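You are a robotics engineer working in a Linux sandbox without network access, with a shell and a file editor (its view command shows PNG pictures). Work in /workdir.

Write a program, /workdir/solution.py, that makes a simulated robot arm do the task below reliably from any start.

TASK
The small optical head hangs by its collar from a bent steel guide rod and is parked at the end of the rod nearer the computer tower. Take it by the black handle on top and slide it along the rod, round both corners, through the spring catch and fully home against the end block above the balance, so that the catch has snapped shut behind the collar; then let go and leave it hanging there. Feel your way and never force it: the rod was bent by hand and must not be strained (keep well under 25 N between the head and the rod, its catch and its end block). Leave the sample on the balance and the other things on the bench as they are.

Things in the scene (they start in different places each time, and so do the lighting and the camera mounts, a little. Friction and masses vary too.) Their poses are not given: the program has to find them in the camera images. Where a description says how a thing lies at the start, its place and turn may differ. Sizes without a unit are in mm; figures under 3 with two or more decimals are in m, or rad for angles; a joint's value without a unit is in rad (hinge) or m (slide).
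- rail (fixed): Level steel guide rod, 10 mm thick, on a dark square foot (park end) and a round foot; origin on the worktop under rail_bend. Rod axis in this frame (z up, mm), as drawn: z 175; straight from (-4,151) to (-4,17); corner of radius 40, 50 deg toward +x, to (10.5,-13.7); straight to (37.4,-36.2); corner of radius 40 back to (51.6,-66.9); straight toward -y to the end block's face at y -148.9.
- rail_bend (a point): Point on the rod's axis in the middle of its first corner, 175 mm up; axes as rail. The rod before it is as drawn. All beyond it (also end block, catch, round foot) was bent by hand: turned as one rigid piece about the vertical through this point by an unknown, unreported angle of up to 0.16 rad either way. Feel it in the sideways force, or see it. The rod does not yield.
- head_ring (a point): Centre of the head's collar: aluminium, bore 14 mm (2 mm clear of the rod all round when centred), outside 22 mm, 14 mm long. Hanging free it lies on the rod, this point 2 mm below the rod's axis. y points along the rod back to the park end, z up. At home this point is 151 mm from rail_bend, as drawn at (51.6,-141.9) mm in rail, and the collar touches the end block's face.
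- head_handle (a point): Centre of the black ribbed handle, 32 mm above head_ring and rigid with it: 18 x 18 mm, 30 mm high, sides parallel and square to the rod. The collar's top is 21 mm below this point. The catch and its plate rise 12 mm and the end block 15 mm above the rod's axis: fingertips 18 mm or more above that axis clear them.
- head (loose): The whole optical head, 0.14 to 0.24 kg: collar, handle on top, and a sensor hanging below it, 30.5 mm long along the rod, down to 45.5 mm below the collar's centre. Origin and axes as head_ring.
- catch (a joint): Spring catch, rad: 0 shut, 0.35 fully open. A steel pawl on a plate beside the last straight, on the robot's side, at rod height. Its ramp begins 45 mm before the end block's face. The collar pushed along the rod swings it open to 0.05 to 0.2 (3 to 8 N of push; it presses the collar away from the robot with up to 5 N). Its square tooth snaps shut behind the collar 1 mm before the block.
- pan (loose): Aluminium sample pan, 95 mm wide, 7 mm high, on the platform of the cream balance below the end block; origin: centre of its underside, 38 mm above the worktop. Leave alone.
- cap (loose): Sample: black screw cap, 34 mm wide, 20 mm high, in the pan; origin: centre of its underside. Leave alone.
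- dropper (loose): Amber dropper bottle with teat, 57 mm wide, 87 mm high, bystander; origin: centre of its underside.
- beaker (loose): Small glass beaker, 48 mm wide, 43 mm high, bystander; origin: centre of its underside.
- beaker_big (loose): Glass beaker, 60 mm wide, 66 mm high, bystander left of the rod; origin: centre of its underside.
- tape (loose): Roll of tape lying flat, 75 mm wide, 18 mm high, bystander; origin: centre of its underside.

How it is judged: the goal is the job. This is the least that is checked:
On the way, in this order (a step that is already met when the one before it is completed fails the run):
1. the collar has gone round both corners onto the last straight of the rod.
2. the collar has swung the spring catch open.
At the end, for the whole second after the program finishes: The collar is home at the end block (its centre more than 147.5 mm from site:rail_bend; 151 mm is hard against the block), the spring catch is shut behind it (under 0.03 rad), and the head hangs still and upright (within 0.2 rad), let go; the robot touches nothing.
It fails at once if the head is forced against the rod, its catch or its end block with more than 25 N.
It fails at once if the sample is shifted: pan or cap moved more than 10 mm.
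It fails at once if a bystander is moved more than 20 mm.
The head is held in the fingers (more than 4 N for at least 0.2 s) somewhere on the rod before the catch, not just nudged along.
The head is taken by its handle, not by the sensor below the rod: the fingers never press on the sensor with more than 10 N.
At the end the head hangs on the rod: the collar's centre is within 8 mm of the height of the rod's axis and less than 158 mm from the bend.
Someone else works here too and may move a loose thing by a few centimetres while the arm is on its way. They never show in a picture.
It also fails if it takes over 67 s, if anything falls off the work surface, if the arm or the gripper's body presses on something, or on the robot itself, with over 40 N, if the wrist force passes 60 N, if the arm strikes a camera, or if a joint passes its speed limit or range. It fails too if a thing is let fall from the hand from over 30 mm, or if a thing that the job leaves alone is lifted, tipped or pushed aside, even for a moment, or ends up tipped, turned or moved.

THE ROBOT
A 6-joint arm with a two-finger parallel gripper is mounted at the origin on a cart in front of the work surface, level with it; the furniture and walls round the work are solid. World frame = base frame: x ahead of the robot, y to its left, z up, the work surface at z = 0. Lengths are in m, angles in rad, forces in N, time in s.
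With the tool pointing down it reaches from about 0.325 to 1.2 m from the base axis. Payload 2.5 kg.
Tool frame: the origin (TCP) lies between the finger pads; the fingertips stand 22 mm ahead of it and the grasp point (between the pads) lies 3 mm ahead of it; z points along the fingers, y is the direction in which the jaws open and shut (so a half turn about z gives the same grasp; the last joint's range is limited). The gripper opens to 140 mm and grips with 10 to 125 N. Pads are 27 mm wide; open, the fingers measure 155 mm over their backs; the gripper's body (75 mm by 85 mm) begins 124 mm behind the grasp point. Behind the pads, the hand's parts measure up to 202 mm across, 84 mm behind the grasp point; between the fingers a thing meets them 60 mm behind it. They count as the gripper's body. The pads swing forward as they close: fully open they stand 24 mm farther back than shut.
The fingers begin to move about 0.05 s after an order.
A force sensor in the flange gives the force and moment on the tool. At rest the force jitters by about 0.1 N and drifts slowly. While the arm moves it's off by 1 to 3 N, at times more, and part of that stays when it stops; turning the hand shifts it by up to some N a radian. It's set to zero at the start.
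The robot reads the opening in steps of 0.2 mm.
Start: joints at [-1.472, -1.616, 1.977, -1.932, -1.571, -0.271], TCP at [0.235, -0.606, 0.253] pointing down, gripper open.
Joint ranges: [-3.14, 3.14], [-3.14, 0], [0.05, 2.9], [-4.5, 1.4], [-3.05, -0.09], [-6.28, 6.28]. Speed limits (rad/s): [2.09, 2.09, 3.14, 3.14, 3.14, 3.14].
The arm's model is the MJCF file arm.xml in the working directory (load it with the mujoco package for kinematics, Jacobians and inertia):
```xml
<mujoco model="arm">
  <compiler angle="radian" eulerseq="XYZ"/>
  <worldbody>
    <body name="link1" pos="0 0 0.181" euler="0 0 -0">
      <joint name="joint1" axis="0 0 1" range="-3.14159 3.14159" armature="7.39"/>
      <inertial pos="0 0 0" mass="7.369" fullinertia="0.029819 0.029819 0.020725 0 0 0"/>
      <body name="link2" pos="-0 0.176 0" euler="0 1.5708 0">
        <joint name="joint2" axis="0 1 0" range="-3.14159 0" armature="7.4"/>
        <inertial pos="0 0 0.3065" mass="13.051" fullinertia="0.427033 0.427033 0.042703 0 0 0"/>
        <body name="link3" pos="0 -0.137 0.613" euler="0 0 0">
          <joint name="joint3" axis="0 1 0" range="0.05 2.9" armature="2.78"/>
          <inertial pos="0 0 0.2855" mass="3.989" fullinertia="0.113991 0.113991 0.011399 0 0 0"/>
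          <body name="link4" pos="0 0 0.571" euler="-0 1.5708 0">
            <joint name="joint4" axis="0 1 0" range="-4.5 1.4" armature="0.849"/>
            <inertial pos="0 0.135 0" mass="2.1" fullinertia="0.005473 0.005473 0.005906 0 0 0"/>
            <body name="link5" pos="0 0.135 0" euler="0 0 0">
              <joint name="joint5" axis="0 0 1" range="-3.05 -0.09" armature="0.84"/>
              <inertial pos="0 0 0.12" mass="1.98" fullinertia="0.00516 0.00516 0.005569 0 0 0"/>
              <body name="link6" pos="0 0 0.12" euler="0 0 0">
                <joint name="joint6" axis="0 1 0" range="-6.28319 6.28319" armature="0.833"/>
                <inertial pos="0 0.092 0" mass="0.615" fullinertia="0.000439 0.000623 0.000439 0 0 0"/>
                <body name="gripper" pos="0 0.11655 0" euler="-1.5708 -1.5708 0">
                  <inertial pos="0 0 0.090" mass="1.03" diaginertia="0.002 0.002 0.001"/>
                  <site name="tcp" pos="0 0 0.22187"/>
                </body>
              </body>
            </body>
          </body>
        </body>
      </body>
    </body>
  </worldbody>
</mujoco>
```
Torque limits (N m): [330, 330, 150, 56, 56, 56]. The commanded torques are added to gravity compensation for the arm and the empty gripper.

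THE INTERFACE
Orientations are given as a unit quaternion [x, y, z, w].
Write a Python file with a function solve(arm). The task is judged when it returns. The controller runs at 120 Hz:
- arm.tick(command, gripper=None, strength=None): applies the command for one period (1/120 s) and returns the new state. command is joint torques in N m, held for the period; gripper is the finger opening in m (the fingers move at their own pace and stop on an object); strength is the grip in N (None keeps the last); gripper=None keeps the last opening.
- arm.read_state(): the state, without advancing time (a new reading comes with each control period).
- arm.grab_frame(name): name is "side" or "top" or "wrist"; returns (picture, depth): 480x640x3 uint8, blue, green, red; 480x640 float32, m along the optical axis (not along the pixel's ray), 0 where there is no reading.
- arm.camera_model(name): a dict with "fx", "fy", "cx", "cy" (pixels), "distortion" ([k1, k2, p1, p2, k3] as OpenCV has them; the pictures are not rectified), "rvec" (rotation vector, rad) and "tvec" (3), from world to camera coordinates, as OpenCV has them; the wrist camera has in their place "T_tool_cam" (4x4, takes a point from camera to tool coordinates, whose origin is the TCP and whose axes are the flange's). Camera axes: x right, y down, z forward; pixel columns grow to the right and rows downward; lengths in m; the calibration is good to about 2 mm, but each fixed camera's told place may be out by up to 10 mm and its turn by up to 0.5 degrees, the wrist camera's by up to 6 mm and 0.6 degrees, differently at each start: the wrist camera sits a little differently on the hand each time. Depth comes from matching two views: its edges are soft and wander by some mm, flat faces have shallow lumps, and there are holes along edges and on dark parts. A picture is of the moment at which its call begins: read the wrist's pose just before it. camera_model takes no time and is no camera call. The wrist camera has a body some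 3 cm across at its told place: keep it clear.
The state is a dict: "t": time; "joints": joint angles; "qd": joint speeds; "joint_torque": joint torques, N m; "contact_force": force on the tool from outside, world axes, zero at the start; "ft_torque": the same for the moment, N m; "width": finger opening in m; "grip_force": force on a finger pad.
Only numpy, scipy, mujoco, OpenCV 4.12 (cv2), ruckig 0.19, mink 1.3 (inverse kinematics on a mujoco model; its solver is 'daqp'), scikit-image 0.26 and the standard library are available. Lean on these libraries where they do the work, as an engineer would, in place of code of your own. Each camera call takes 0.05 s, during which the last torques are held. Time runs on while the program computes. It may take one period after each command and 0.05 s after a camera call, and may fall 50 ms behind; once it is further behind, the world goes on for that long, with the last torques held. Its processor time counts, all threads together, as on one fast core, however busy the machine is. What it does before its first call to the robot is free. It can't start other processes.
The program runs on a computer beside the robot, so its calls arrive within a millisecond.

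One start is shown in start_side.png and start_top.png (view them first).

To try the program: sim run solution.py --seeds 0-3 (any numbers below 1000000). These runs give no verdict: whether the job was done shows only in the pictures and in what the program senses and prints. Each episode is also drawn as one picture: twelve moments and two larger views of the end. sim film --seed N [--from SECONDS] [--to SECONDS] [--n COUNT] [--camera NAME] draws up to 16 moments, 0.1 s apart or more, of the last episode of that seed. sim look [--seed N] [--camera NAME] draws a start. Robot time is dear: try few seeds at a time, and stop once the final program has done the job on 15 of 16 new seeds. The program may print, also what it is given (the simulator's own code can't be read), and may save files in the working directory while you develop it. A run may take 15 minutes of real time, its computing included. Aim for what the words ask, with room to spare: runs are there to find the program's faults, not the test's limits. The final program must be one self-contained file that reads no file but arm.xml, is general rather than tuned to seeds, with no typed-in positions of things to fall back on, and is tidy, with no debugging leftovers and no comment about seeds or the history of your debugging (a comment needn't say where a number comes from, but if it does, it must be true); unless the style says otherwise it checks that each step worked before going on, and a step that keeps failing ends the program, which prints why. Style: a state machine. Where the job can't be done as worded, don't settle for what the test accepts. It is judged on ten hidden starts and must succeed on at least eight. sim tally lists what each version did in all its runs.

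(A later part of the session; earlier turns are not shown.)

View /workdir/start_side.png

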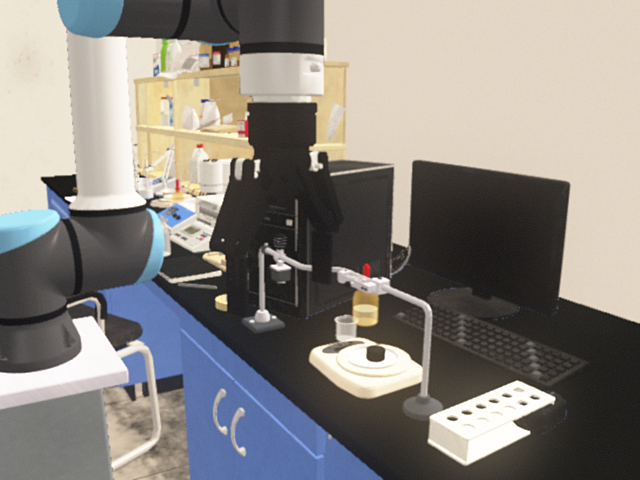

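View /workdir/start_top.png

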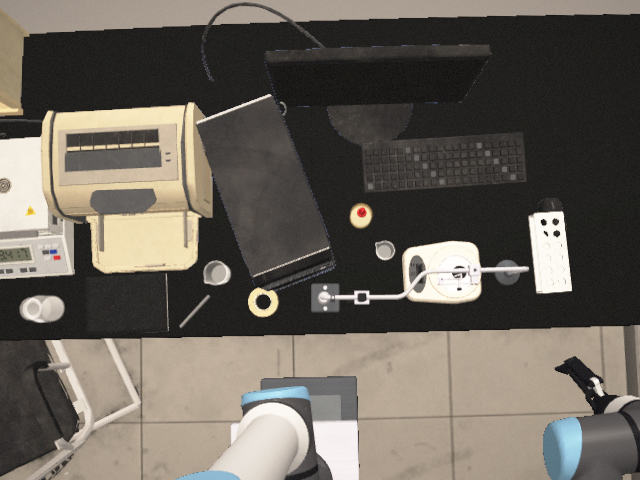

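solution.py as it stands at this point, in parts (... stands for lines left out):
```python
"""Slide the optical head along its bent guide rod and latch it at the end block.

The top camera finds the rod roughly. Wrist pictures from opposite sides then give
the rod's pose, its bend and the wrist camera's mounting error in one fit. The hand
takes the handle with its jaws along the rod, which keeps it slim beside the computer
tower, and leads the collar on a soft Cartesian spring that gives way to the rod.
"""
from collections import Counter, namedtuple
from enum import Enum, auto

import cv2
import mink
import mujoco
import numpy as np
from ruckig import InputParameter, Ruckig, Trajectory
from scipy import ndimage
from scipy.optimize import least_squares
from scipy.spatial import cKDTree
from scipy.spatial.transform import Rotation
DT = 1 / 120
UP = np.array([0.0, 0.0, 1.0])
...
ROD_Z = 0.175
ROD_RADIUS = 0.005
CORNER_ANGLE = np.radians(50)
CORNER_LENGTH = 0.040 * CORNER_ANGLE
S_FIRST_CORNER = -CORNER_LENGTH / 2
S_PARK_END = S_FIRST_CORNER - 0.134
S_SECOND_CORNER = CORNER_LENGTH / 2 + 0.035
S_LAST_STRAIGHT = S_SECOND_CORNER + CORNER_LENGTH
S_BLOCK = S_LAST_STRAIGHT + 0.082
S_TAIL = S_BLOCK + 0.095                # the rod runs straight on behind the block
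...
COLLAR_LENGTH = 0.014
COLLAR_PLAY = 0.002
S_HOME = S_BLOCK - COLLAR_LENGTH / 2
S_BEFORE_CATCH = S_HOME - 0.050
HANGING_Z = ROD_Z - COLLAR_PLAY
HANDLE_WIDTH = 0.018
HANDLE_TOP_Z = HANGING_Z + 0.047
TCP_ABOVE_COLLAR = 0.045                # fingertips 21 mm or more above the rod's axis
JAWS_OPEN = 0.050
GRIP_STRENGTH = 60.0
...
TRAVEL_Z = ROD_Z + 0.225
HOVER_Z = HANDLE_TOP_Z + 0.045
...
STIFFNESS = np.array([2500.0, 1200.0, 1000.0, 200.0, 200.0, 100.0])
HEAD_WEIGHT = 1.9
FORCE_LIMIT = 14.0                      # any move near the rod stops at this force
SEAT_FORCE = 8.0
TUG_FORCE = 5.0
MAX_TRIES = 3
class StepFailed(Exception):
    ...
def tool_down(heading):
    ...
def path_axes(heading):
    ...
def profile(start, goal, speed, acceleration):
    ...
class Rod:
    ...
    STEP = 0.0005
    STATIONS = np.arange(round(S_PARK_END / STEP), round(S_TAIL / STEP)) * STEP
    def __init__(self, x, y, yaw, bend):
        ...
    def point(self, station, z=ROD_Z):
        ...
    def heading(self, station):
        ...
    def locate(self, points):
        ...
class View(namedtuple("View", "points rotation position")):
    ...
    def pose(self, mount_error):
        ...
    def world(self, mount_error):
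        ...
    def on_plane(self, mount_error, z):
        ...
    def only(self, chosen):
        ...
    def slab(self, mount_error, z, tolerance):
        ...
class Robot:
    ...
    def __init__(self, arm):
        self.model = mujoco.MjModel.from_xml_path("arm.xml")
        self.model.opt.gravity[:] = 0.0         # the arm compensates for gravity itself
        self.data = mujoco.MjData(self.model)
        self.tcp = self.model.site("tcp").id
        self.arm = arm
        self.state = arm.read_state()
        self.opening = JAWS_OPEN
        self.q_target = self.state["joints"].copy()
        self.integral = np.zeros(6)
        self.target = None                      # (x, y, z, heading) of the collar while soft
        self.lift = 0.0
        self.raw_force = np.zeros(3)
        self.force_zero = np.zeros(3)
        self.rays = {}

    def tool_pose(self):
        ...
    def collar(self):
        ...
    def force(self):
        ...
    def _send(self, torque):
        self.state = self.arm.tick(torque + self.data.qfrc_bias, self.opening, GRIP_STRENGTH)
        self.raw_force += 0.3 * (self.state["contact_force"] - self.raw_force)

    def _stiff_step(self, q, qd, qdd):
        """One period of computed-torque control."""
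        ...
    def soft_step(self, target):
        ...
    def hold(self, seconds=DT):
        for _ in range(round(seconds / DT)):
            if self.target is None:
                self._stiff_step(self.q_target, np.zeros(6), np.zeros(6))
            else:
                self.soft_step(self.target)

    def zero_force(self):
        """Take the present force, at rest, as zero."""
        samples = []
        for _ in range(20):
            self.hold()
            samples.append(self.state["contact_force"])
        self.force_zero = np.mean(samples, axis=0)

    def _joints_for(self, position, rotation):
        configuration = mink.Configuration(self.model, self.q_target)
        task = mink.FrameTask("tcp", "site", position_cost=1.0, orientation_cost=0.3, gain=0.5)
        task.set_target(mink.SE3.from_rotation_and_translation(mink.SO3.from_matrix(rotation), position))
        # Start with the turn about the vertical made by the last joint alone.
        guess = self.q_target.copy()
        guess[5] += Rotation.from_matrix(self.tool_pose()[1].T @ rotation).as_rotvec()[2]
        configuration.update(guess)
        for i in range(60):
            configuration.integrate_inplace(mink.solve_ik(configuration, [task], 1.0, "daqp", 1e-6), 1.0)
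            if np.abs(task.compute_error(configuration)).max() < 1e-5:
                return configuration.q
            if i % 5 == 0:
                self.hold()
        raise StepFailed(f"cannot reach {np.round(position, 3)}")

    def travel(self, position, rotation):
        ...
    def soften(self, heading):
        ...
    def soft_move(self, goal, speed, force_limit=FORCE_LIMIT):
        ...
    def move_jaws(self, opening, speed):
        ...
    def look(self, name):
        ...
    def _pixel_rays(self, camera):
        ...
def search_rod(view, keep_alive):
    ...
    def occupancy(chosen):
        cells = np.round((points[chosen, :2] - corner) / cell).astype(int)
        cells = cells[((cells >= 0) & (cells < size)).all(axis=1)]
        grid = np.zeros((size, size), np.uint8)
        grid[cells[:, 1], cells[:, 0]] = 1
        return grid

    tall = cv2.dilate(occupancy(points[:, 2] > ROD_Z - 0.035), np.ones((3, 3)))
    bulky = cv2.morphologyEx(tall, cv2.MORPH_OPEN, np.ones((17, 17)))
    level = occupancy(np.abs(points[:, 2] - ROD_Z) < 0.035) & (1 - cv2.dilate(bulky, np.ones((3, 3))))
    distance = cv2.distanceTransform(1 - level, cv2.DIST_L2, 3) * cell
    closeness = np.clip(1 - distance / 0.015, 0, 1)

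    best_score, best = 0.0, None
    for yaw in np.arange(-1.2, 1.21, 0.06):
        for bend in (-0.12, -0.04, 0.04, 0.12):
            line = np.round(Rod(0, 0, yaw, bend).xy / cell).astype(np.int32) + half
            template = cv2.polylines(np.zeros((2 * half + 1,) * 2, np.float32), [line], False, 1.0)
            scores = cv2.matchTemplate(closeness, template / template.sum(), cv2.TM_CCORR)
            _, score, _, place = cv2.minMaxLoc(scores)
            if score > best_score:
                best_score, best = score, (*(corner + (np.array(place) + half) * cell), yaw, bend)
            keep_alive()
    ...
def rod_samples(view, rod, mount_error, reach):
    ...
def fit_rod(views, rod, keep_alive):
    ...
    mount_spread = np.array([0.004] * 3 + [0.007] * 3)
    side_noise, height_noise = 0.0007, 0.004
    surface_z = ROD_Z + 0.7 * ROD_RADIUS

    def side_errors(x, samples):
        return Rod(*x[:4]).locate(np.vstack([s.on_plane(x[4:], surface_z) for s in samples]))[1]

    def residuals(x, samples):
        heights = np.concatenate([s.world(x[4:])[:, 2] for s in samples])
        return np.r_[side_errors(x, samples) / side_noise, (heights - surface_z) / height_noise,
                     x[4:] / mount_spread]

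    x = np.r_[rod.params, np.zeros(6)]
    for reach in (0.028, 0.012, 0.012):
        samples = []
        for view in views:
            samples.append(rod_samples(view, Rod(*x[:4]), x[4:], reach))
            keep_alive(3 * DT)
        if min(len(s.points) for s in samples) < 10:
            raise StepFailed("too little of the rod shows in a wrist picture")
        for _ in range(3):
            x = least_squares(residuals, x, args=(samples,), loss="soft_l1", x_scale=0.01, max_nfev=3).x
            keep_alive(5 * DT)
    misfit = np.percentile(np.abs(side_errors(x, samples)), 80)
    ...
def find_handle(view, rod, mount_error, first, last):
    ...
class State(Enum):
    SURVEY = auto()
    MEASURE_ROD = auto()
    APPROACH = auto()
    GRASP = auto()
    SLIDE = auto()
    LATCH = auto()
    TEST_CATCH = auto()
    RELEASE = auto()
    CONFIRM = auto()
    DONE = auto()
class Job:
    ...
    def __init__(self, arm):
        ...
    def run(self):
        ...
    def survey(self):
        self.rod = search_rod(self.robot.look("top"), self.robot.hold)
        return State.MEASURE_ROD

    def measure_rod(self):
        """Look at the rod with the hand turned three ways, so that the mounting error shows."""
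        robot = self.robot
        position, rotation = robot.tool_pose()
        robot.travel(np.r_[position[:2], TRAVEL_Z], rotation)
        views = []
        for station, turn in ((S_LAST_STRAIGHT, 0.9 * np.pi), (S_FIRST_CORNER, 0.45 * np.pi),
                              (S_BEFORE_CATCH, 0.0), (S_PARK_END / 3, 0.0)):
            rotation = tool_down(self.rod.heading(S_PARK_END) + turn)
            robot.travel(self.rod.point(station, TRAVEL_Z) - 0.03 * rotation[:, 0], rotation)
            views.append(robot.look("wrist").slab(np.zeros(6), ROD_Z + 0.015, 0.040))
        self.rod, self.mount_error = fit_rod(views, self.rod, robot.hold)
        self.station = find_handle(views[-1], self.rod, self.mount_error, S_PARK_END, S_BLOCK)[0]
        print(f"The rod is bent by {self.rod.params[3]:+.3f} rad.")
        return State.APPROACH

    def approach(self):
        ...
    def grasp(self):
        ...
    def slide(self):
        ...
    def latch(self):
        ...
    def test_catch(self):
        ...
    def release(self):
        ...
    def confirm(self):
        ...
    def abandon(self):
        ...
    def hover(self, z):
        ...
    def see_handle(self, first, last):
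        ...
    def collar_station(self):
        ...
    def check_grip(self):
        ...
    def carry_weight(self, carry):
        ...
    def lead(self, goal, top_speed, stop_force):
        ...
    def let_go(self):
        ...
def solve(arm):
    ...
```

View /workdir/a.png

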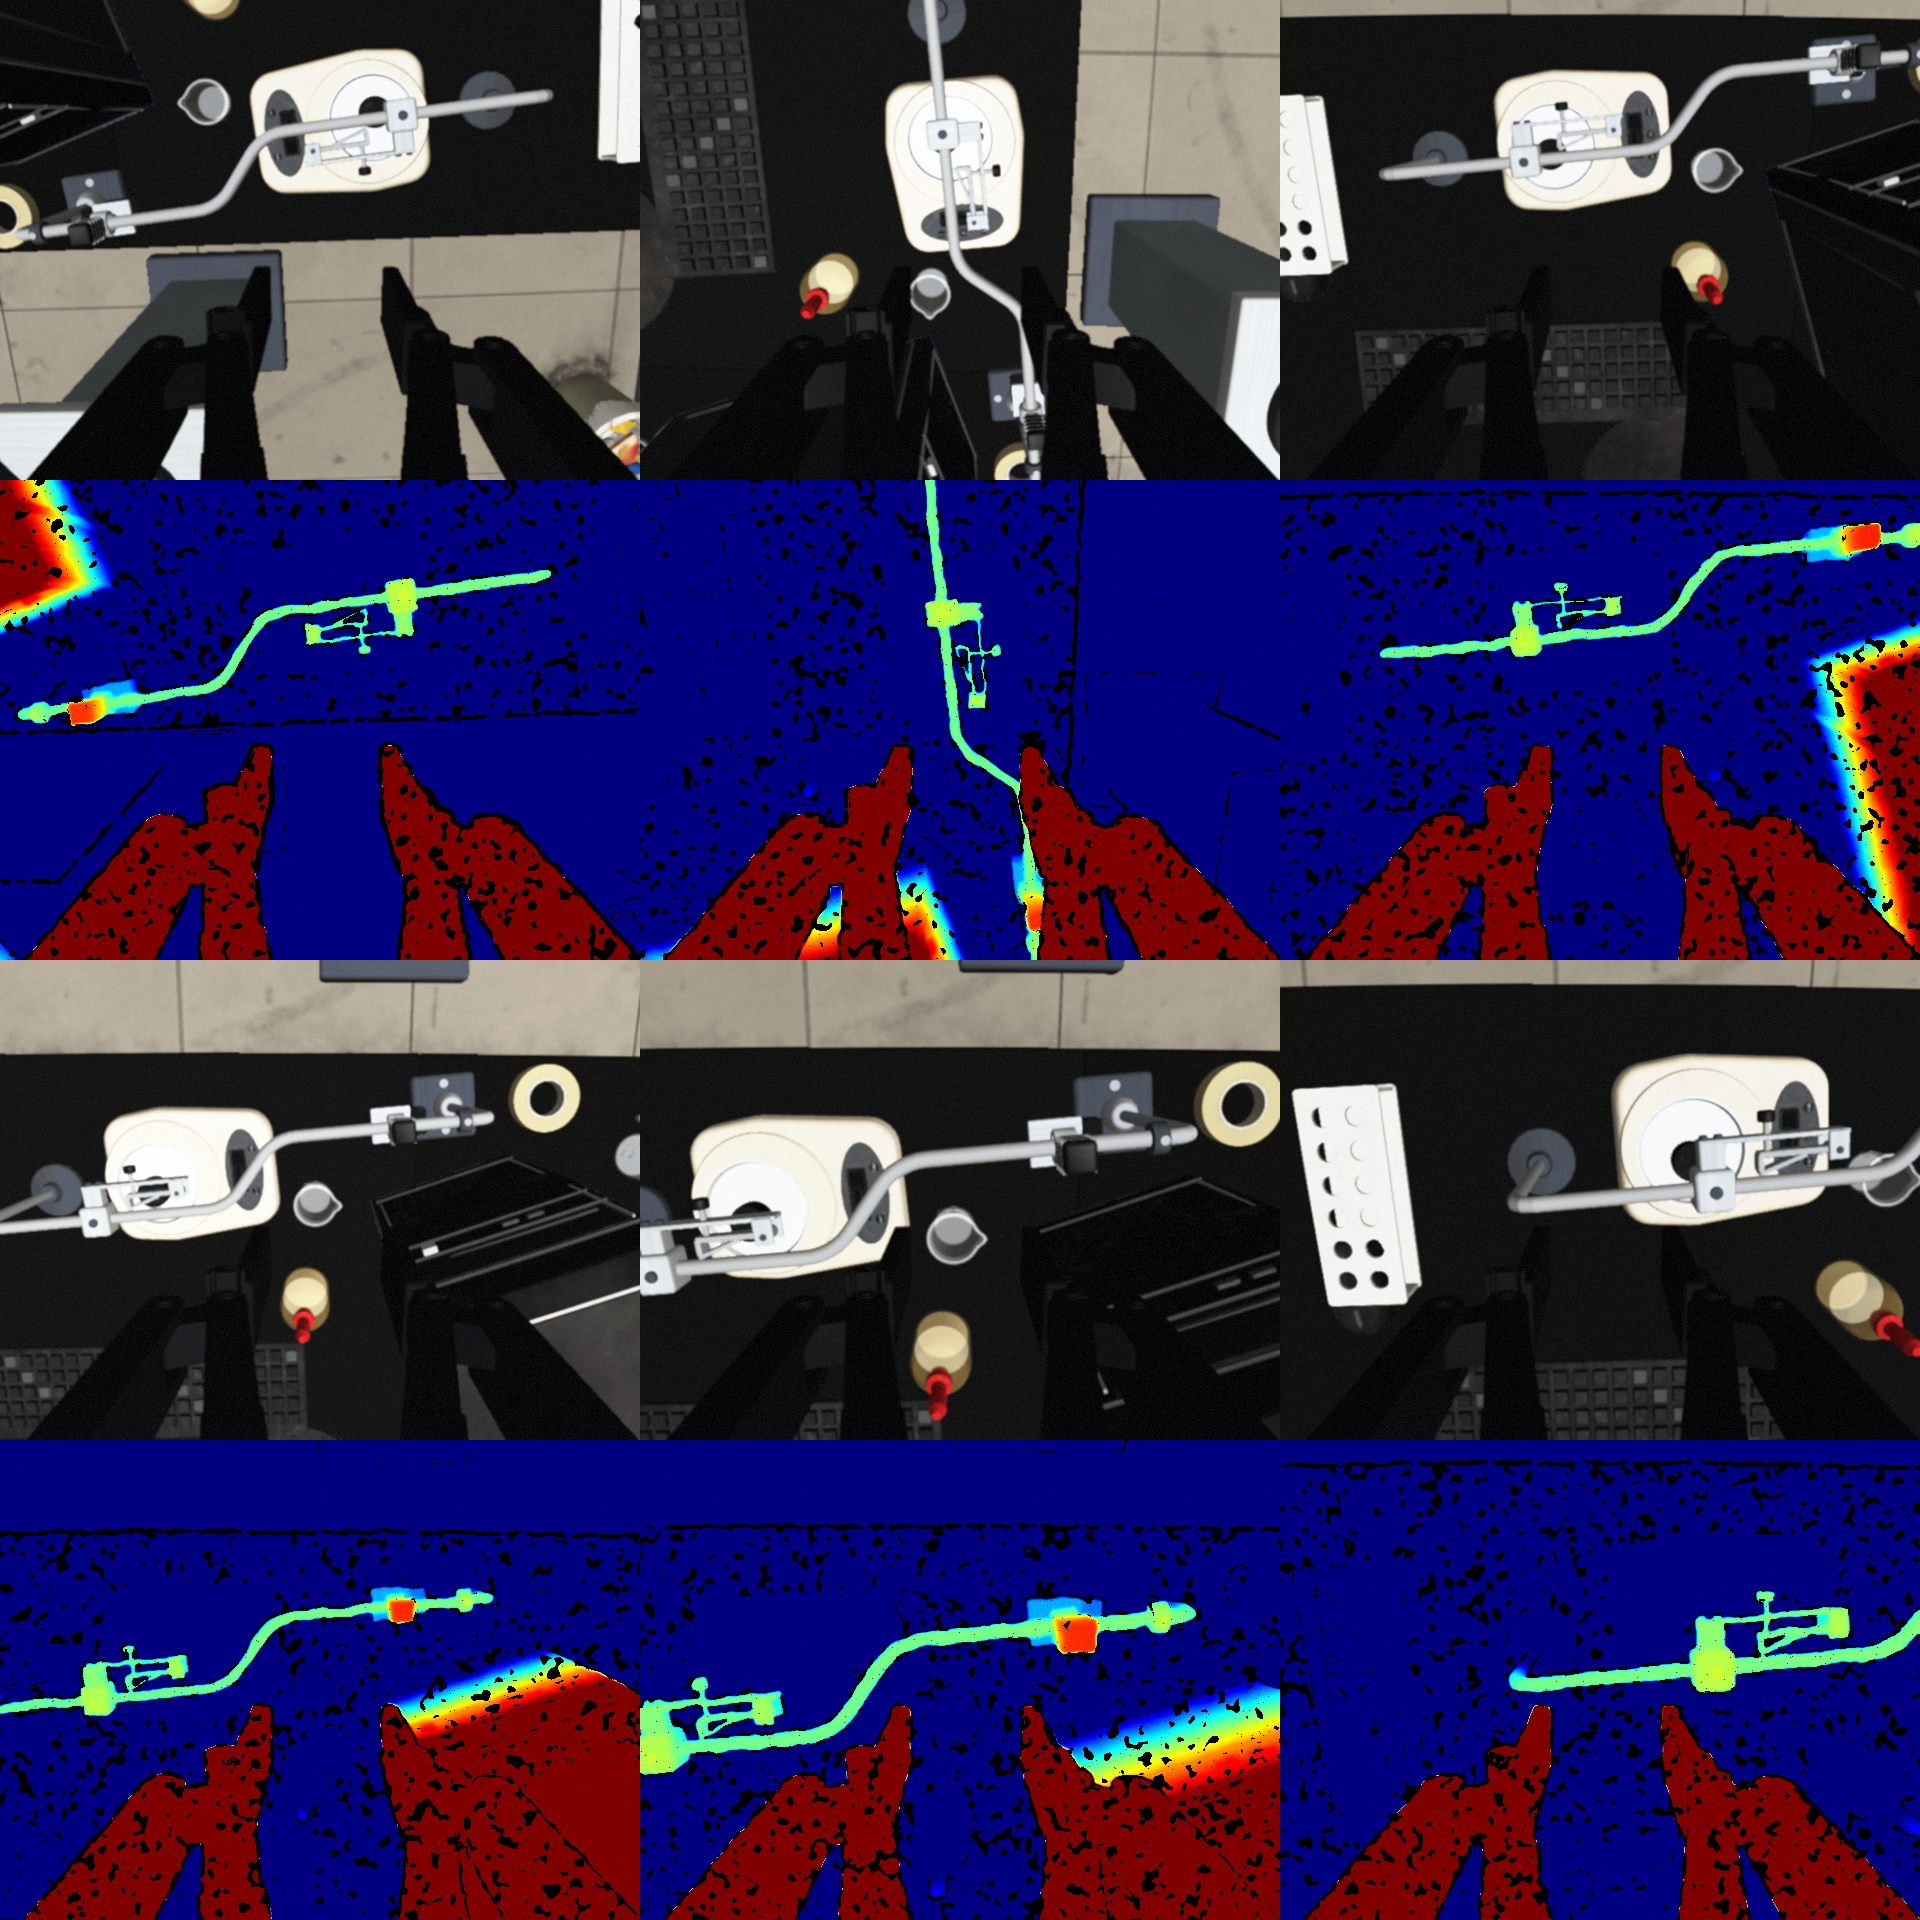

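```bash
cd /workdir; python3 - <<'E'
s=open('solution.py').read()
s=s.replace('''        for _ in range(3):
            x = least_squares(residuals, x, args=(samples,), loss="soft_l1", x_scale=0.01, max_nfev=3).x
            keep_alive(5 * DT)
''','''        x = least_squares(residuals, x, args=(samples,), loss="soft_l1", x_scale="jac", ftol=1e-4).x
''').replace("keep_alive(3 * DT)","keep_alive()").replace('''    def residuals(x, samples):
''','''    def residuals(x, samples):
        keep_alive()
''').replace("from collections","import time\nfrom collections",1)
s=s.replace('''        self.rays = {}
''','''        self.rays = {}
        self.last_command = time.process_time()
''').replace('''self.raw_force)

    def _stiff''','''self.raw_force)
        self.last_command = time.process_time()

    def _stiff''').replace('''    def zero_force(self):''','''    def keep_alive(self):
        """Hold still for as many periods as have been spent computing since the last command."""
        self.hold(time.process_time() - self.last_command)

    def zero_force(self):''').replace('self.robot.hold)','self.robot.keep_alive)').replace('robot.hold)','robot.keep_alive)')
s=s.replace('''            if i % 5 == 0:
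                self.hold()
''','''            self.keep_alive()
''').replace("for i in range(60)","for _ in range(60)").replace('''[:, 0])
            self.hold()''','''[:, 0])
            self.keep_alive()''')
open('solution.py','w').write(s)
E
python3 off.py
```

```text
[ 0.4488 -0.2008  0.06    0.04  ] 0.7551195060000002
[ 0.4586 -0.2053  0.12   -0.04  ] 0.7255889079999998
[ 0.4639 -0.2716 -0.12    0.04  ] 0.725860274
[ 0.4499 -0.2098  0.0951  0.0078] [-0.0008 -0.0064 -0.004  -0.005  -0.0017 -0.0083] [ 0.5158 -0.3457  0.175 ] [ 0.4367 -0.1112  0.175 ] 0.8881086910000002
[ 0.4508 -0.2095  0.0895  0.0037] [-0.     -0.0041 -0.0034  0.0009 -0.0047 -0.0009] [ 0.5155 -0.346   0.175 ] [ 0.4382 -0.1108  0.175 ] 0.3714840000000006
[ 0.4502 -0.21    0.094   0.0034] [-0.0021 -0.0036 -0.0033  0.0012  0.0016 -0.0046] [ 0.5153 -0.3462  0.175 ] [ 0.4371 -0.1114  0.175 ] 0.42300456000000075
[ 0.4502 -0.2099  0.0946  0.0047] [-0.0008 -0.0029 -0.0037  0.0032 -0.0017 -0.0063] [ 0.5157 -0.3459  0.175 ] [ 0.4371 -0.1112  0.175 ] 0.7429076199999995
[-0.0988  0.0008]
what shows on the rod is not the size of the handle
[-0.0978  0.0004]
[-0.099  -0.0011]
[-0.0992 -0.0005]
tip 0.02945376250416985 [0.0049 0.0008 0.0093]
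tip 0.030278776247562988 [0.0053 0.0028 0.0098]
tip 0.029018294320183536 [0.0049 0.0002 0.0096]
tip 0.02870204434814049 [0.0052 0.0015 0.0098]
tip 0.028298442640587368 [ 0.0047 -0.0015  0.0096]
tip 0.029840460692543546 [ 0.0051 -0.0018  0.0099]
```

View /workdir/a.png

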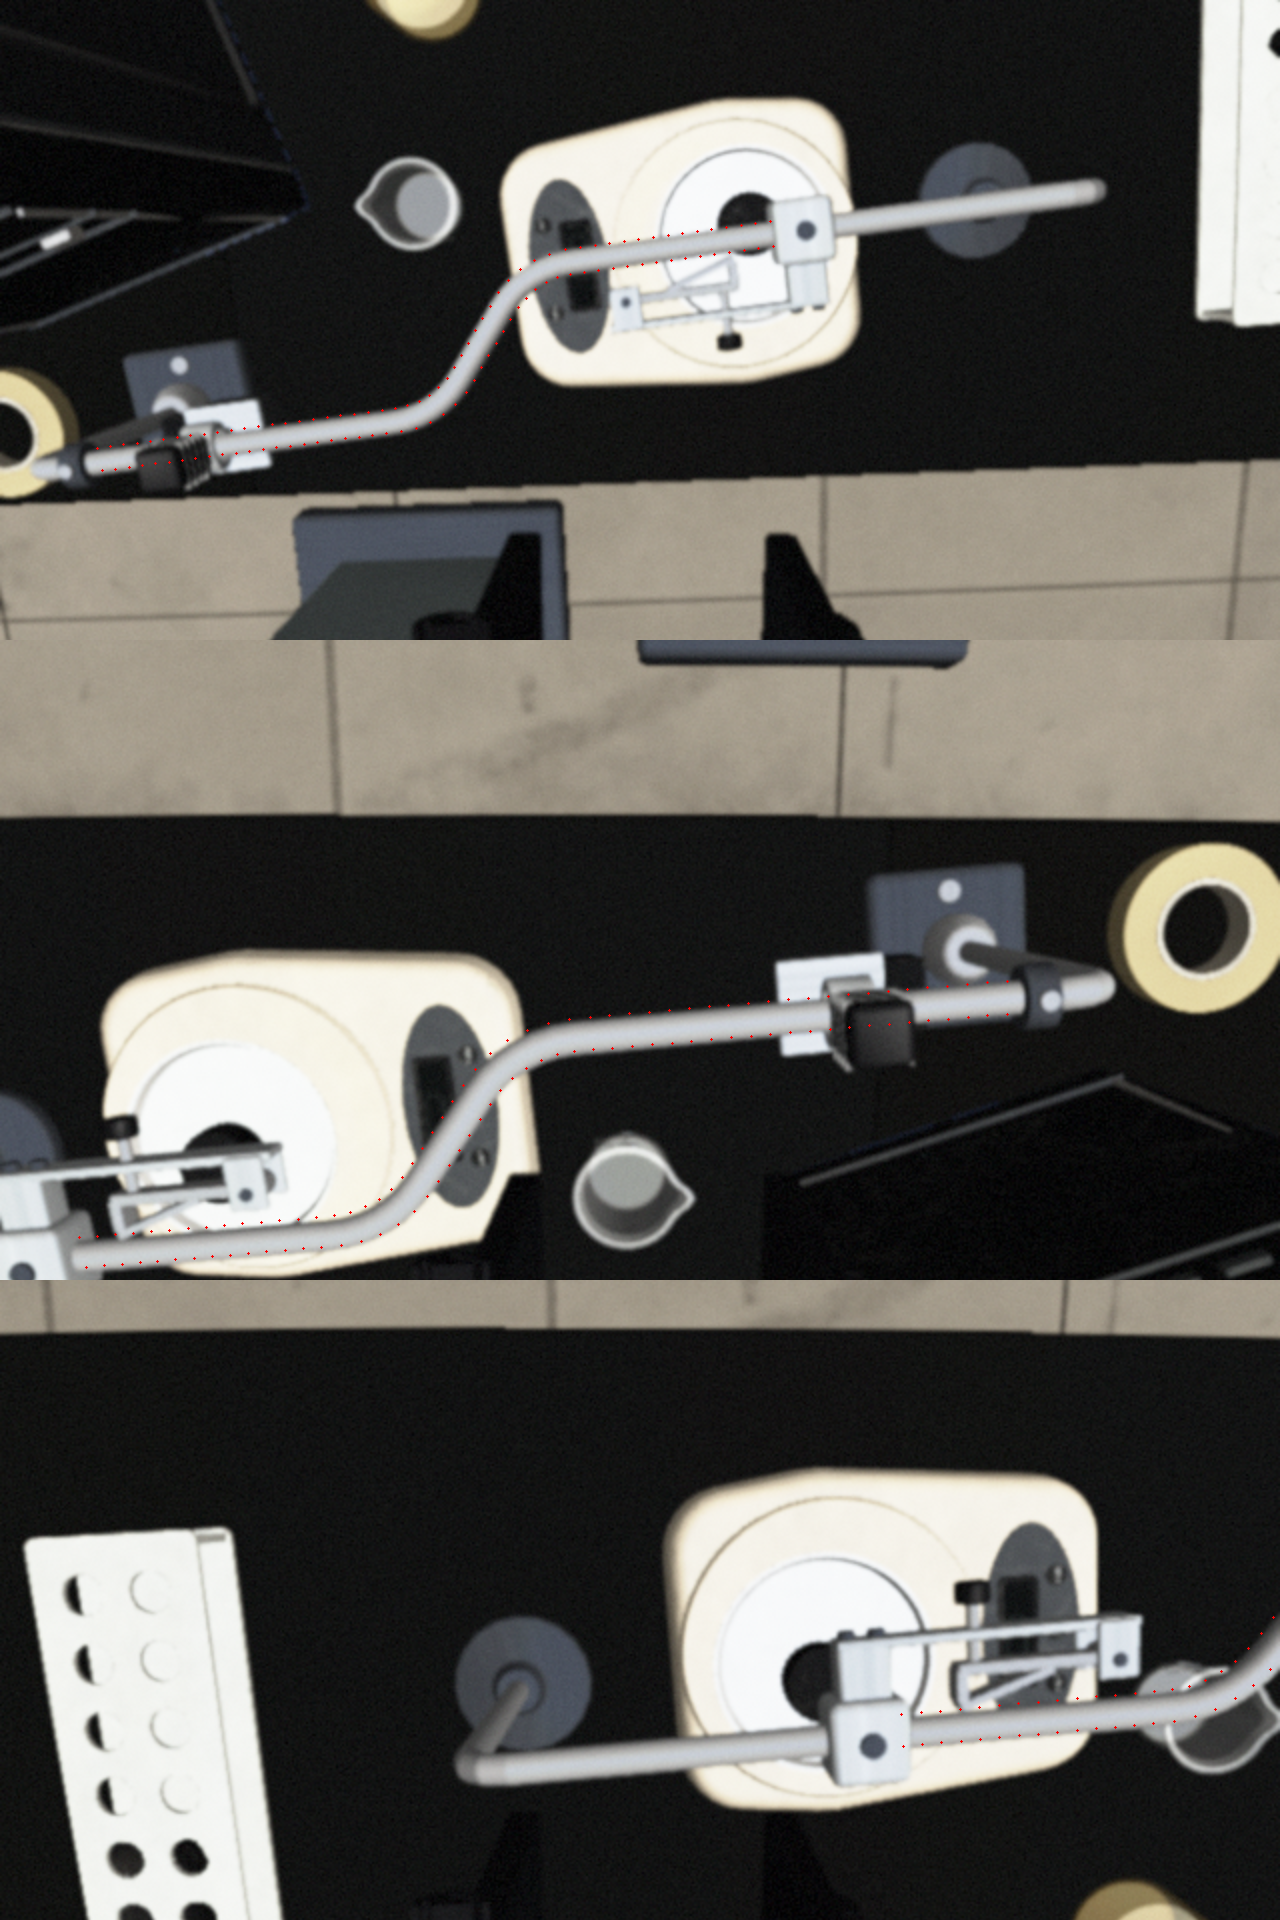

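```bash
cd /workdir; cat > wrap.txt <<'E'

import pickle
def solve(arm):
    class A:
        def __getattr__(s,n): return getattr(arm,n)
        def grab_frame(s,n):
            f=arm.grab_frame(n); fr.append((n,j.robot.tool_pose(),f)); return f
    fr=[];L=[];ev=[];j=Job(A());r=j.robot;send=r._send
    def s2(t):
        send(t);st=r.state
        if r.target is not None: L.append(np.r_[st['t'],j.station,r.target,r.collar(),r.force(),st['width'],st['grip_force'],j.give])
    r._send=s2
    for n in 'survey measure_rod approach grasp slide latch test_catch release confirm see_handle'.split():
        def w(*a,f=getattr(j,n),n=n):
            x=f(*a); ev.append((n,round(r.state['t'],2),x if n=='see_handle' else None)); return x
        setattr(j,n,w)
    try: j.run()
    finally:
        L=np.array(L); name='d/r_%d.pkl'%(time.time()*1000%1e8)
        print(name,'rod',j.rod.params.round(4),'mount',(j.mount_error*1e3).round(1))
        print('handle',[(e[2]*1e3).round(1).tolist() for e in ev if e[2] is not None])
        if len(L):
            s,l=j.rod.locate(L[:,6:9]); T={e[0]:e[1] for e in ev}; sl=L[:,0]<T.get('slide',99)
            print('Fmax slide',abs(L[sl,9:12]).max(0).round(1),'all',abs(L[:,9:12]).max(0).round(1),'s-home',round((s.max()-S_HOME)*1e3,1),'tug',round((s[L[:,0]>=T.get('latch',0)].min()-S_HOME)*1e3,1),'give',(j.give*1e3).round(1))
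        pickle.dump(dict(L=L,ev=ev,fr=fr,rod=j.rod.params,e=j.mount_error,cam=arm.camera_model('wrist'),top=arm.camera_model('top')),open(name,'wb'))
E
cat > show.py <<'E'
from solution import *
import pickle,sys,glob,os
f=sys.argv[1] if len(sys.argv)>1 else max(glob.glob('d/r_*'),key=os.path.getmtime)
o=pickle.load(open(f,'rb'));L=o['L'];r=Rod(*o['rod']);s,l=r.locate(L[:,6:9]);print([e[:2] for e in o['ev']])
A=np.c_[L[:,0],L[:,1]*1e3,s*1e3,l*1e3,(L[:,8]-ROD_Z)*1e3,L[:,9:12],L[:,12]*1e3,L[:,13]]
print('t sref s side z F w grip')
for a in A[::24]: print(' '.join('%6.1f'%x for x in a))
I=[x[2][0] for x in o['fr'][1:]]; I=(I+[I[0]*0]*9)[:9]
cv2.imwrite('a.png',np.vstack([np.hstack(I[i:i+3]) for i in(0,3,6)]))
E
cat solution.py wrap.txt > dev.py; sim run dev.py --seeds 0; python3 show.py
```

```text
seed 0: ran (44.0 s)
  peaks (forces smoothed over 0.04 s; joint_speed as a share of its limit): {'wrist_N': 7.93, 'joint_speed': 0.7}
  printed:
    The rod is bent by +0.111 rad.
    Done: the head hangs at the end block and the catch is shut behind it.
    d/r_17595507.pkl rod [ 0.4564 -0.2672 -0.1507  0.1114] mount [-0.4 -2.7 -1.3  3.9  3.9  2.1]
    handle [[-113.1, -1.3], [-113.5, -1.3], [162.2, 0.1]]
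    Fmax slide [14.5  8.   2.9] all [14.5  8.   2.9] s-home 0.7 tug -1.8 give [5.1 0. ]
seed 0 drawn, picture: /workdir/pics/film_5_0.png
1 run
[('survey', 0.8), ('measure_rod', 8.53), ('see_handle', 10.57), ('approach', 10.57), ('see_handle', 13.1), ('grasp', 15.46), ('slide', 26.57), ('latch', 33.51), ('test_catch', 36.88), ('release', 41.6), ('see_handle', 42.7), ('confirm', 42.7)]
t sref s side z F w grip
  10.6 -113.1 -111.1    0.0   45.0   14.5    7.6    0.1   50.0    0.0
  10.8 -113.1 -111.1    0.0   45.0   -0.0   -0.0    0.0   50.0    0.0
  11.0 -113.1 -111.3   -0.1   44.3   -0.0    0.1    0.0   50.0    0.0
  11.2 -113.1 -111.6   -0.3   40.4   -0.1   -0.6   -0.2   50.0    0.0
  11.4 -113.1 -111.8   -0.3   34.0   -0.0   -0.5   -0.1   50.0    0.0
  11.6 -113.1 -111.9   -0.2   27.4   -0.4   -0.2   -0.0   50.0    0.0
  11.8 -113.1 -112.1   -0.2   21.3    0.0    0.1    0.2   50.0    0.0
  12.0 -113.1 -112.3   -0.2   15.2   -0.2    0.4   -0.2   50.0    0.0
  12.2 -113.1 -112.5   -0.2    9.2   -0.2    0.0   -0.2   50.0    0.0
  12.4 -113.1 -112.7   -0.2    3.3   -0.6   -0.3    0.1   50.0    0.0
  12.6 -113.1 -112.9   -0.0   -1.8   -0.7   -0.0   -0.0   50.0    0.0
  12.8 -113.1 -113.0    0.2   -3.3   -0.5   -0.1   -0.0   50.0    0.0
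  13.0 -113.1 -113.1    0.2   -2.7   -0.3    0.1    0.1   50.0    0.0
  13.2 -113.1 -113.1    0.2   -2.1   -0.3    0.1    0.1   50.0    0.0
  13.4 -113.1 -113.1    0.1   -2.0    0.1   -0.1   -0.1   49.2    0.0
  13.6 -113.1 -113.1    0.1   -2.0    0.1   -0.2   -0.1   36.4    0.0
  13.8 -113.1 -113.1    0.0   -2.0    0.1   -0.2   -0.1   26.2    0.0
  14.0 -113.1 -113.1    0.0   -2.0    0.1   -0.2   -0.0   24.4    0.0
  14.2 -113.1 -113.1    0.0   -2.0    0.0   -0.2   -0.1   20.5    0.0
  14.4 -113.1 -113.0    0.0   -1.9    0.2   -0.4    0.4   17.0   19.1
  14.6 -113.1 -113.0    0.1   -1.7    0.4   -0.3    0.9   15.2   59.0
  14.8 -113.1 -113.0    0.0   -1.6    0.3   -0.2    0.3   15.2   59.0
  15.0 -113.1 -113.1   -0.1   -1.6    0.2   -0.3   -2.1   15.2   58.9
  15.2 -113.1 -113.0    0.1   -0.9    0.2   -0.4   -2.1   15.2   58.9
  15.4 -113.1 -113.1    0.1   -0.1    0.3   -0.3   -2.1   15.2   58.9
  15.6 -112.4 -112.4    0.0    0.1    0.2    0.0   -2.2   15.2   58.9
  15.8 -109.7 -109.9    0.0    0.2   -0.3   -0.1   -2.3   15.2   58.9
  16.0 -105.4 -105.8    0.1    0.1   -0.3   -0.3   -2.0   15.2   58.9
  16.2 -101.0 -101.3    0.2    0.0   -0.1   -0.2   -2.2   15.2   58.9
  16.4  -96.6  -96.7    0.2    0.0    0.2   -0.6   -2.1   15.2   58.9
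  16.6  -92.2  -92.2    0.2   -0.0   -0.3   -0.2   -2.3   15.2   58.9
  16.8  -87.8  -87.8    0.1    0.0   -0.3   -0.2   -2.3   15.2   58.9
  17.0  -83.4  -83.3    0.1    0.0    0.1   -0.2   -1.9   15.2   58.9
  17.2  -79.0  -78.9    0.1    0.0   -0.1   -0.2   -2.2   15.2   58.9
  17.4  -74.6  -74.5    0.1    0.0    0.2   -0.3   -2.4   15.2   58.9
  17.6  -70.2  -70.1    0.1    0.0   -0.2   -0.5   -2.8   15.2   58.9
  17.8  -65.8  -65.7    0.0    0.0   -0.4   -0.5   -2.1   15.2   58.9
  18.0  -61.4  -61.3    0.0    0.0   -0.3   -0.3   -2.0   15.2   58.9
  18.2  -57.0  -56.9    0.1    0.0    0.2   -0.4   -2.3   15.2   58.9
  18.4  -52.6  -52.5    0.0    0.0    0.0   -0.3   -1.9   15.2   58.9
  18.6  -48.2  -48.1    0.1    0.0   -0.3   -0.5   -2.1   15.2   58.9
  18.8  -43.8  -43.7    0.0    0.0   -0.6   -0.4   -2.2   15.2   58.9
  19.0  -39.4  -39.3    0.0    0.0    0.2   -0.1   -2.3   15.2   58.9
  19.2  -35.0  -34.9    0.1    0.0   -0.4   -0.4   -1.9   15.2   58.9
  19.4  -30.6  -30.5    0.0    0.0   -0.1   -0.4   -2.5   15.2   58.9
  19.6  -26.2  -26.1    0.0    0.0   -0.7    0.1   -2.1   15.2   58.9
  19.8  -21.8  -21.7    0.0    0.0   -0.1   -0.4   -2.1   15.2   58.9
  20.0  -17.4  -17.5    0.2    0.1   -0.6   -0.0   -2.2   15.2   58.9
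  20.2  -13.0  -13.3    0.4    0.1   -0.9    0.0   -2.1   15.2   58.9
  20.4   -8.6   -9.0    0.6    0.1   -1.8    1.2   -2.1   15.2   58.9
  20.6   -4.2   -4.6    0.7    0.1   -2.6    2.4   -2.4   15.2   58.9
  20.8    0.2   -0.0    0.7    0.1   -3.4    2.6   -2.1   15.2   58.9
  21.0    4.6    4.5    0.4    0.1   -4.2    4.2   -2.1   15.2   58.8
  21.2    9.0    8.9    0.5    0.1   -4.2    5.9   -1.6   15.2   58.8
  21.4   13.2   13.2    0.6    0.0   -5.0    7.0   -2.0   15.2   58.8
  21.6   17.3   17.4    1.0    0.0   -4.9    7.2   -2.4   15.2   58.8
  21.8   21.5   21.5    1.7    0.0   -4.8    8.0   -2.0   15.2   58.8
  22.0   25.6   25.5    2.2    0.0   -5.4    6.4   -1.9   15.2   58.8
  22.2   29.6   29.5    2.3    0.0   -5.5    5.2   -2.3   15.2   58.8
  22.4   33.5   33.3    2.4    0.0   -5.8    4.6   -2.1   15.2   58.8
  22.6   37.4   37.2    2.4    0.1   -5.8    3.8   -2.0   15.2   58.8
  22.8   41.4   41.2    2.3    0.1   -5.9    4.4   -2.3   15.2   58.8
  23.0   45.2   45.0    2.3    0.1   -5.9    3.6   -1.9   15.2   58.8
  23.2   49.1   48.9    2.3    0.1   -6.4    3.8   -2.0   15.2   58.8
  23.4   52.9   52.8    2.1    0.1   -5.9    3.6   -1.9   15.2   58.8
  23.6   56.8   56.7    1.9    0.1   -5.3    3.0   -2.3   15.2   58.8
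  23.8   60.8   60.7    1.8    0.0   -5.1    2.6   -2.0   15.2   58.8
  24.0   65.0   65.1    1.9    0.0   -5.0    1.0   -2.3   15.2   58.8
  24.2   69.2   69.4    1.9   -0.0   -4.2   -0.1   -1.7   15.2   58.8
  24.4   73.6   73.8    2.0   -0.1   -3.8   -1.8   -1.7   15.2   58.8
  24.6   78.0   78.2    2.0   -0.1   -3.6   -2.2   -1.7   15.2   58.8
  24.8   82.4   82.7    2.1   -0.0   -2.6   -3.5   -2.3   15.2   58.8
  25.0   86.8   86.9    2.3   -0.0   -1.6   -3.4   -2.3   15.2   58.8
  25.2   91.2   91.0    2.5    0.0   -1.7   -3.6   -2.1   15.2   58.8
  25.4   95.6   95.2    2.5    0.0   -2.1   -3.6   -2.1   15.2   58.8
  25.6  100.0   99.6    2.5    0.1   -1.7   -3.1   -2.0   15.2   58.8
  25.8  104.4  104.1    2.4    0.1   -1.8   -3.1   -1.8   15.2   58.8
  26.0  108.7  108.5    2.4    0.1   -1.8   -2.9   -1.6   15.2   58.8
  26.2  111.6  111.5    2.4   -0.1   -1.6   -3.0   -2.1   15.2   58.8
  26.4  112.4  112.5    2.4   -0.2   -1.5   -3.3   -2.2   15.2   58.8
  26.6  112.4  112.5    2.4   -0.2   -1.5   -3.3   -2.4   15.2   58.8
  26.8  114.0  113.7    2.4    0.0   -1.5   -3.2   -2.3   15.2   58.8
  27.0  116.4  116.0    2.3    0.1   -1.6   -3.0   -2.1   15.2   58.8
  27.2  118.8  118.4    2.3    0.0   -1.9   -2.9   -2.1   15.2   58.8
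  27.4  121.2  120.9    2.3    0.0   -2.0   -2.7   -2.1   15.2   58.8
  27.6  123.6  123.3    2.3    0.0   -2.1   -3.0   -1.9   15.2   58.8
  27.8  126.0  125.7    2.3    0.0   -1.9   -3.2   -2.0   15.2   58.8
  28.0  128.4  128.1    2.3    0.0   -1.9   -3.3   -2.1   15.2   58.8
  28.2  130.8  130.5    2.3    0.0   -2.0   -3.3   -2.2   15.2   58.8
  28.4  133.2  132.9    2.3    0.0   -1.9   -3.1   -1.8   15.2   58.8
  28.6  135.6  135.3    2.3    0.0   -1.9   -2.8   -2.3   15.2   58.8
  28.8  138.0  137.7    2.3    0.0   -2.6   -3.1   -2.1   15.2   58.8
  29.0  140.4  139.5    2.3   -0.0   -4.3   -2.9   -1.9   15.2   58.8
  29.2  142.8  141.8    2.3    0.1   -3.6   -3.2   -2.2   15.2   58.8
  29.4  145.2  144.1    2.2    0.1   -3.8   -3.1   -2.0   15.2   58.8
  29.6  147.6  146.5    2.2    0.1   -4.1   -3.3   -2.5   15.2   58.8
  29.8  150.0  149.1    2.2    0.1   -3.7   -3.1   -2.0   15.2   58.8
  30.0  152.4  151.6    2.2    0.1   -3.4   -3.1   -2.0   15.2   58.8
  30.2  154.8  154.0    2.2    0.1   -3.2   -3.0   -1.9   15.2   58.8
  30.4  156.9  156.2    2.2    0.1   -3.1   -2.8   -2.0   15.2   58.8
  30.6  157.6  156.9    2.2    0.0   -3.1   -3.0   -2.1   15.2   58.8
  30.8  158.3  157.7    2.2    0.0   -3.2   -3.1   -1.8   15.2   58.8
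  31.0  159.0  158.3    2.2    0.1   -3.1   -3.0   -1.8   15.2   58.8
  31.2  159.7  159.0    2.2    0.1   -3.1   -2.9   -1.7   15.2   58.8
  31.4  160.5  159.7    2.2    0.1   -3.1   -2.9   -1.9   15.2   58.8
  31.6  161.2  160.7    2.1    0.1   -2.4   -3.0   -1.7   15.2   58.9
  31.8  162.0  161.5    2.1    0.1   -2.0   -2.9   -1.8   15.2   58.9
  32.0  162.8  162.4    2.1    0.1   -2.0   -3.0   -1.8   15.2   58.9
  32.2  163.6  162.8    2.1    0.1   -3.6   -3.0   -1.6   15.2   58.9
  32.4  164.1  162.9    2.1    0.1   -5.4   -3.1   -1.7   15.2   59.0
  32.6  164.6  162.9    2.1    0.1   -6.2   -3.2   -1.9   15.2   59.0
  32.8  165.0  162.9    2.1    0.1   -6.9   -3.2   -1.7   15.2   59.0
  33.0  165.3  163.0    2.1    0.1   -7.5   -3.2   -1.7   15.2   59.0
  33.2  165.5  163.0    2.1    0.1   -8.0   -3.1   -1.5   15.2   59.0
  33.4  165.5  163.0    2.1    0.1   -7.6   -3.1   -1.7   15.2   59.0
  33.6  165.2  162.9    2.1    0.1   -6.0   -3.1   -2.0   15.2   59.0
  33.8  164.2  162.8    2.1    0.1   -3.2   -2.9   -1.9   15.2   59.0
  34.0  163.2  162.7    2.1    0.1   -0.6   -3.1   -1.9   15.2   59.0
  34.2  162.2  162.2    2.1    0.0   -0.2   -3.1   -1.8   15.2   59.1
  34.4  161.2  161.3    2.1    0.0    0.1   -2.9   -1.9   15.2   59.0
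  34.6  160.2  160.9    2.1    0.0    1.9   -3.0   -1.9   15.2   59.1
  34.8  159.4  160.7    2.1    0.0    3.5   -3.0   -1.7   15.2   59.1
  35.0  158.9  160.6    2.1    0.1    4.4   -2.8   -1.7   15.2   59.1
  35.2  158.6  160.6    2.1    0.0    4.9   -2.9   -1.8   15.2   59.2
  35.4  159.0  160.7    2.1    0.0    2.9   -3.0   -1.5   15.2   59.2
  35.6  159.8  160.9    2.1    0.0    1.2   -3.1   -1.6   15.2   59.2
  35.8  160.6  161.1    2.1    0.0   -0.8   -3.3   -1.8   15.2   59.2
  36.0  161.4  161.4    2.1    0.0   -1.4   -3.4   -1.6   15.2   59.2
  36.2  162.1  162.0    2.1    0.0   -1.6   -3.1   -1.6   15.2   59.2
  36.4  162.8  162.6    2.1    0.0   -1.8   -3.3   -2.0   15.2   59.2
  36.6  163.4  162.8    2.1    0.0   -3.1   -3.3   -1.8   15.2   59.2
  36.8  163.7  162.8    2.1    0.0   -3.9   -3.3   -1.8   15.2   59.2
  37.0  163.8  162.8    2.1    0.1   -3.1   -2.7   -2.0   15.2   59.2
  37.2  163.8  162.8    1.8    0.1   -1.4    0.4   -1.9   15.2   59.2
  37.4  163.8  162.6    1.3    0.2   -0.8    0.5   -1.8   15.2   59.2
  37.6  163.8  162.6    1.3   -0.6   -0.5    0.4   -2.0   15.2   59.2
  37.8  163.8  162.7    0.9   -1.5   -0.9   -1.4    1.1   15.2   59.5
  38.0  163.8  162.7    0.9   -1.5   -0.9   -1.4    0.7   15.2   59.4
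  38.2  163.8  162.7    0.9   -1.5   -0.9   -1.3    0.7   15.2   59.4
  38.4  163.8  162.7    0.9   -1.6   -0.8   -1.0    0.4   15.4   53.6
  38.6  163.8  162.7    0.9   -1.8   -0.6   -0.6   -0.4   17.9    0.7
  38.8  163.8  162.8    1.6   -1.9   -0.8    0.5   -0.0   21.0    0.0
  39.0  163.8  162.8    1.8   -2.0   -0.9    0.5    0.0   23.9    0.0
  39.2  163.8  162.8    1.9   -2.0   -1.1    0.3   -0.0   26.2    0.0
  39.4  163.8  162.8    2.0   -2.0   -1.0    0.4    0.1   41.1    0.0
  39.6  163.8  162.8    2.1   -2.0   -1.1    0.5    0.1   50.0    0.0
  39.8  163.8  162.8    2.1   -2.0   -1.1    0.4    0.1   50.0    0.0
  40.0  163.8  162.9    2.2   -1.6   -1.1    0.4   -0.3   50.0    0.0
  40.2  163.8  163.0    2.4    1.9   -1.0    0.3   -0.4   50.0    0.0
  40.4  163.8  163.0    2.5    9.9   -1.1    0.1   -0.4   50.0    0.0
  40.6  163.8  163.0    2.4   21.7   -1.2    0.6   -0.6   50.0    0.0
  40.8  163.8  162.8    2.2   34.0   -1.0    0.2   -0.3   50.0    0.0
  41.0  163.8  162.7    1.9   42.6   -0.9    0.3   -0.2   50.0    0.0
  41.2  163.8  162.6    1.8   46.3   -0.9    0.6   -0.4   50.0    0.0
  41.4  163.8  162.7    1.9   46.2   -1.0    0.7   -0.5   50.0    0.0
  41.6  163.8  162.8    2.0   45.4   -1.2    0.5   -0.5   50.0    0.0
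  41.8  163.8  162.8    2.1   45.1   -1.2    0.3   -0.4   50.0    0.0
  42.0  163.8  162.8    2.1   45.0   -1.2    0.5   -0.4   50.0    0.0
  42.2  163.8  162.8    2.1   45.0   -1.2    0.5   -0.5   50.0    0.0
  42.4  163.8  162.8    2.1   45.0   -1.1    0.4   -0.4   50.0    0.0
  42.7  163.8  162.9    2.1   45.0   -1.1    0.4   -0.3   50.0    0.0
```

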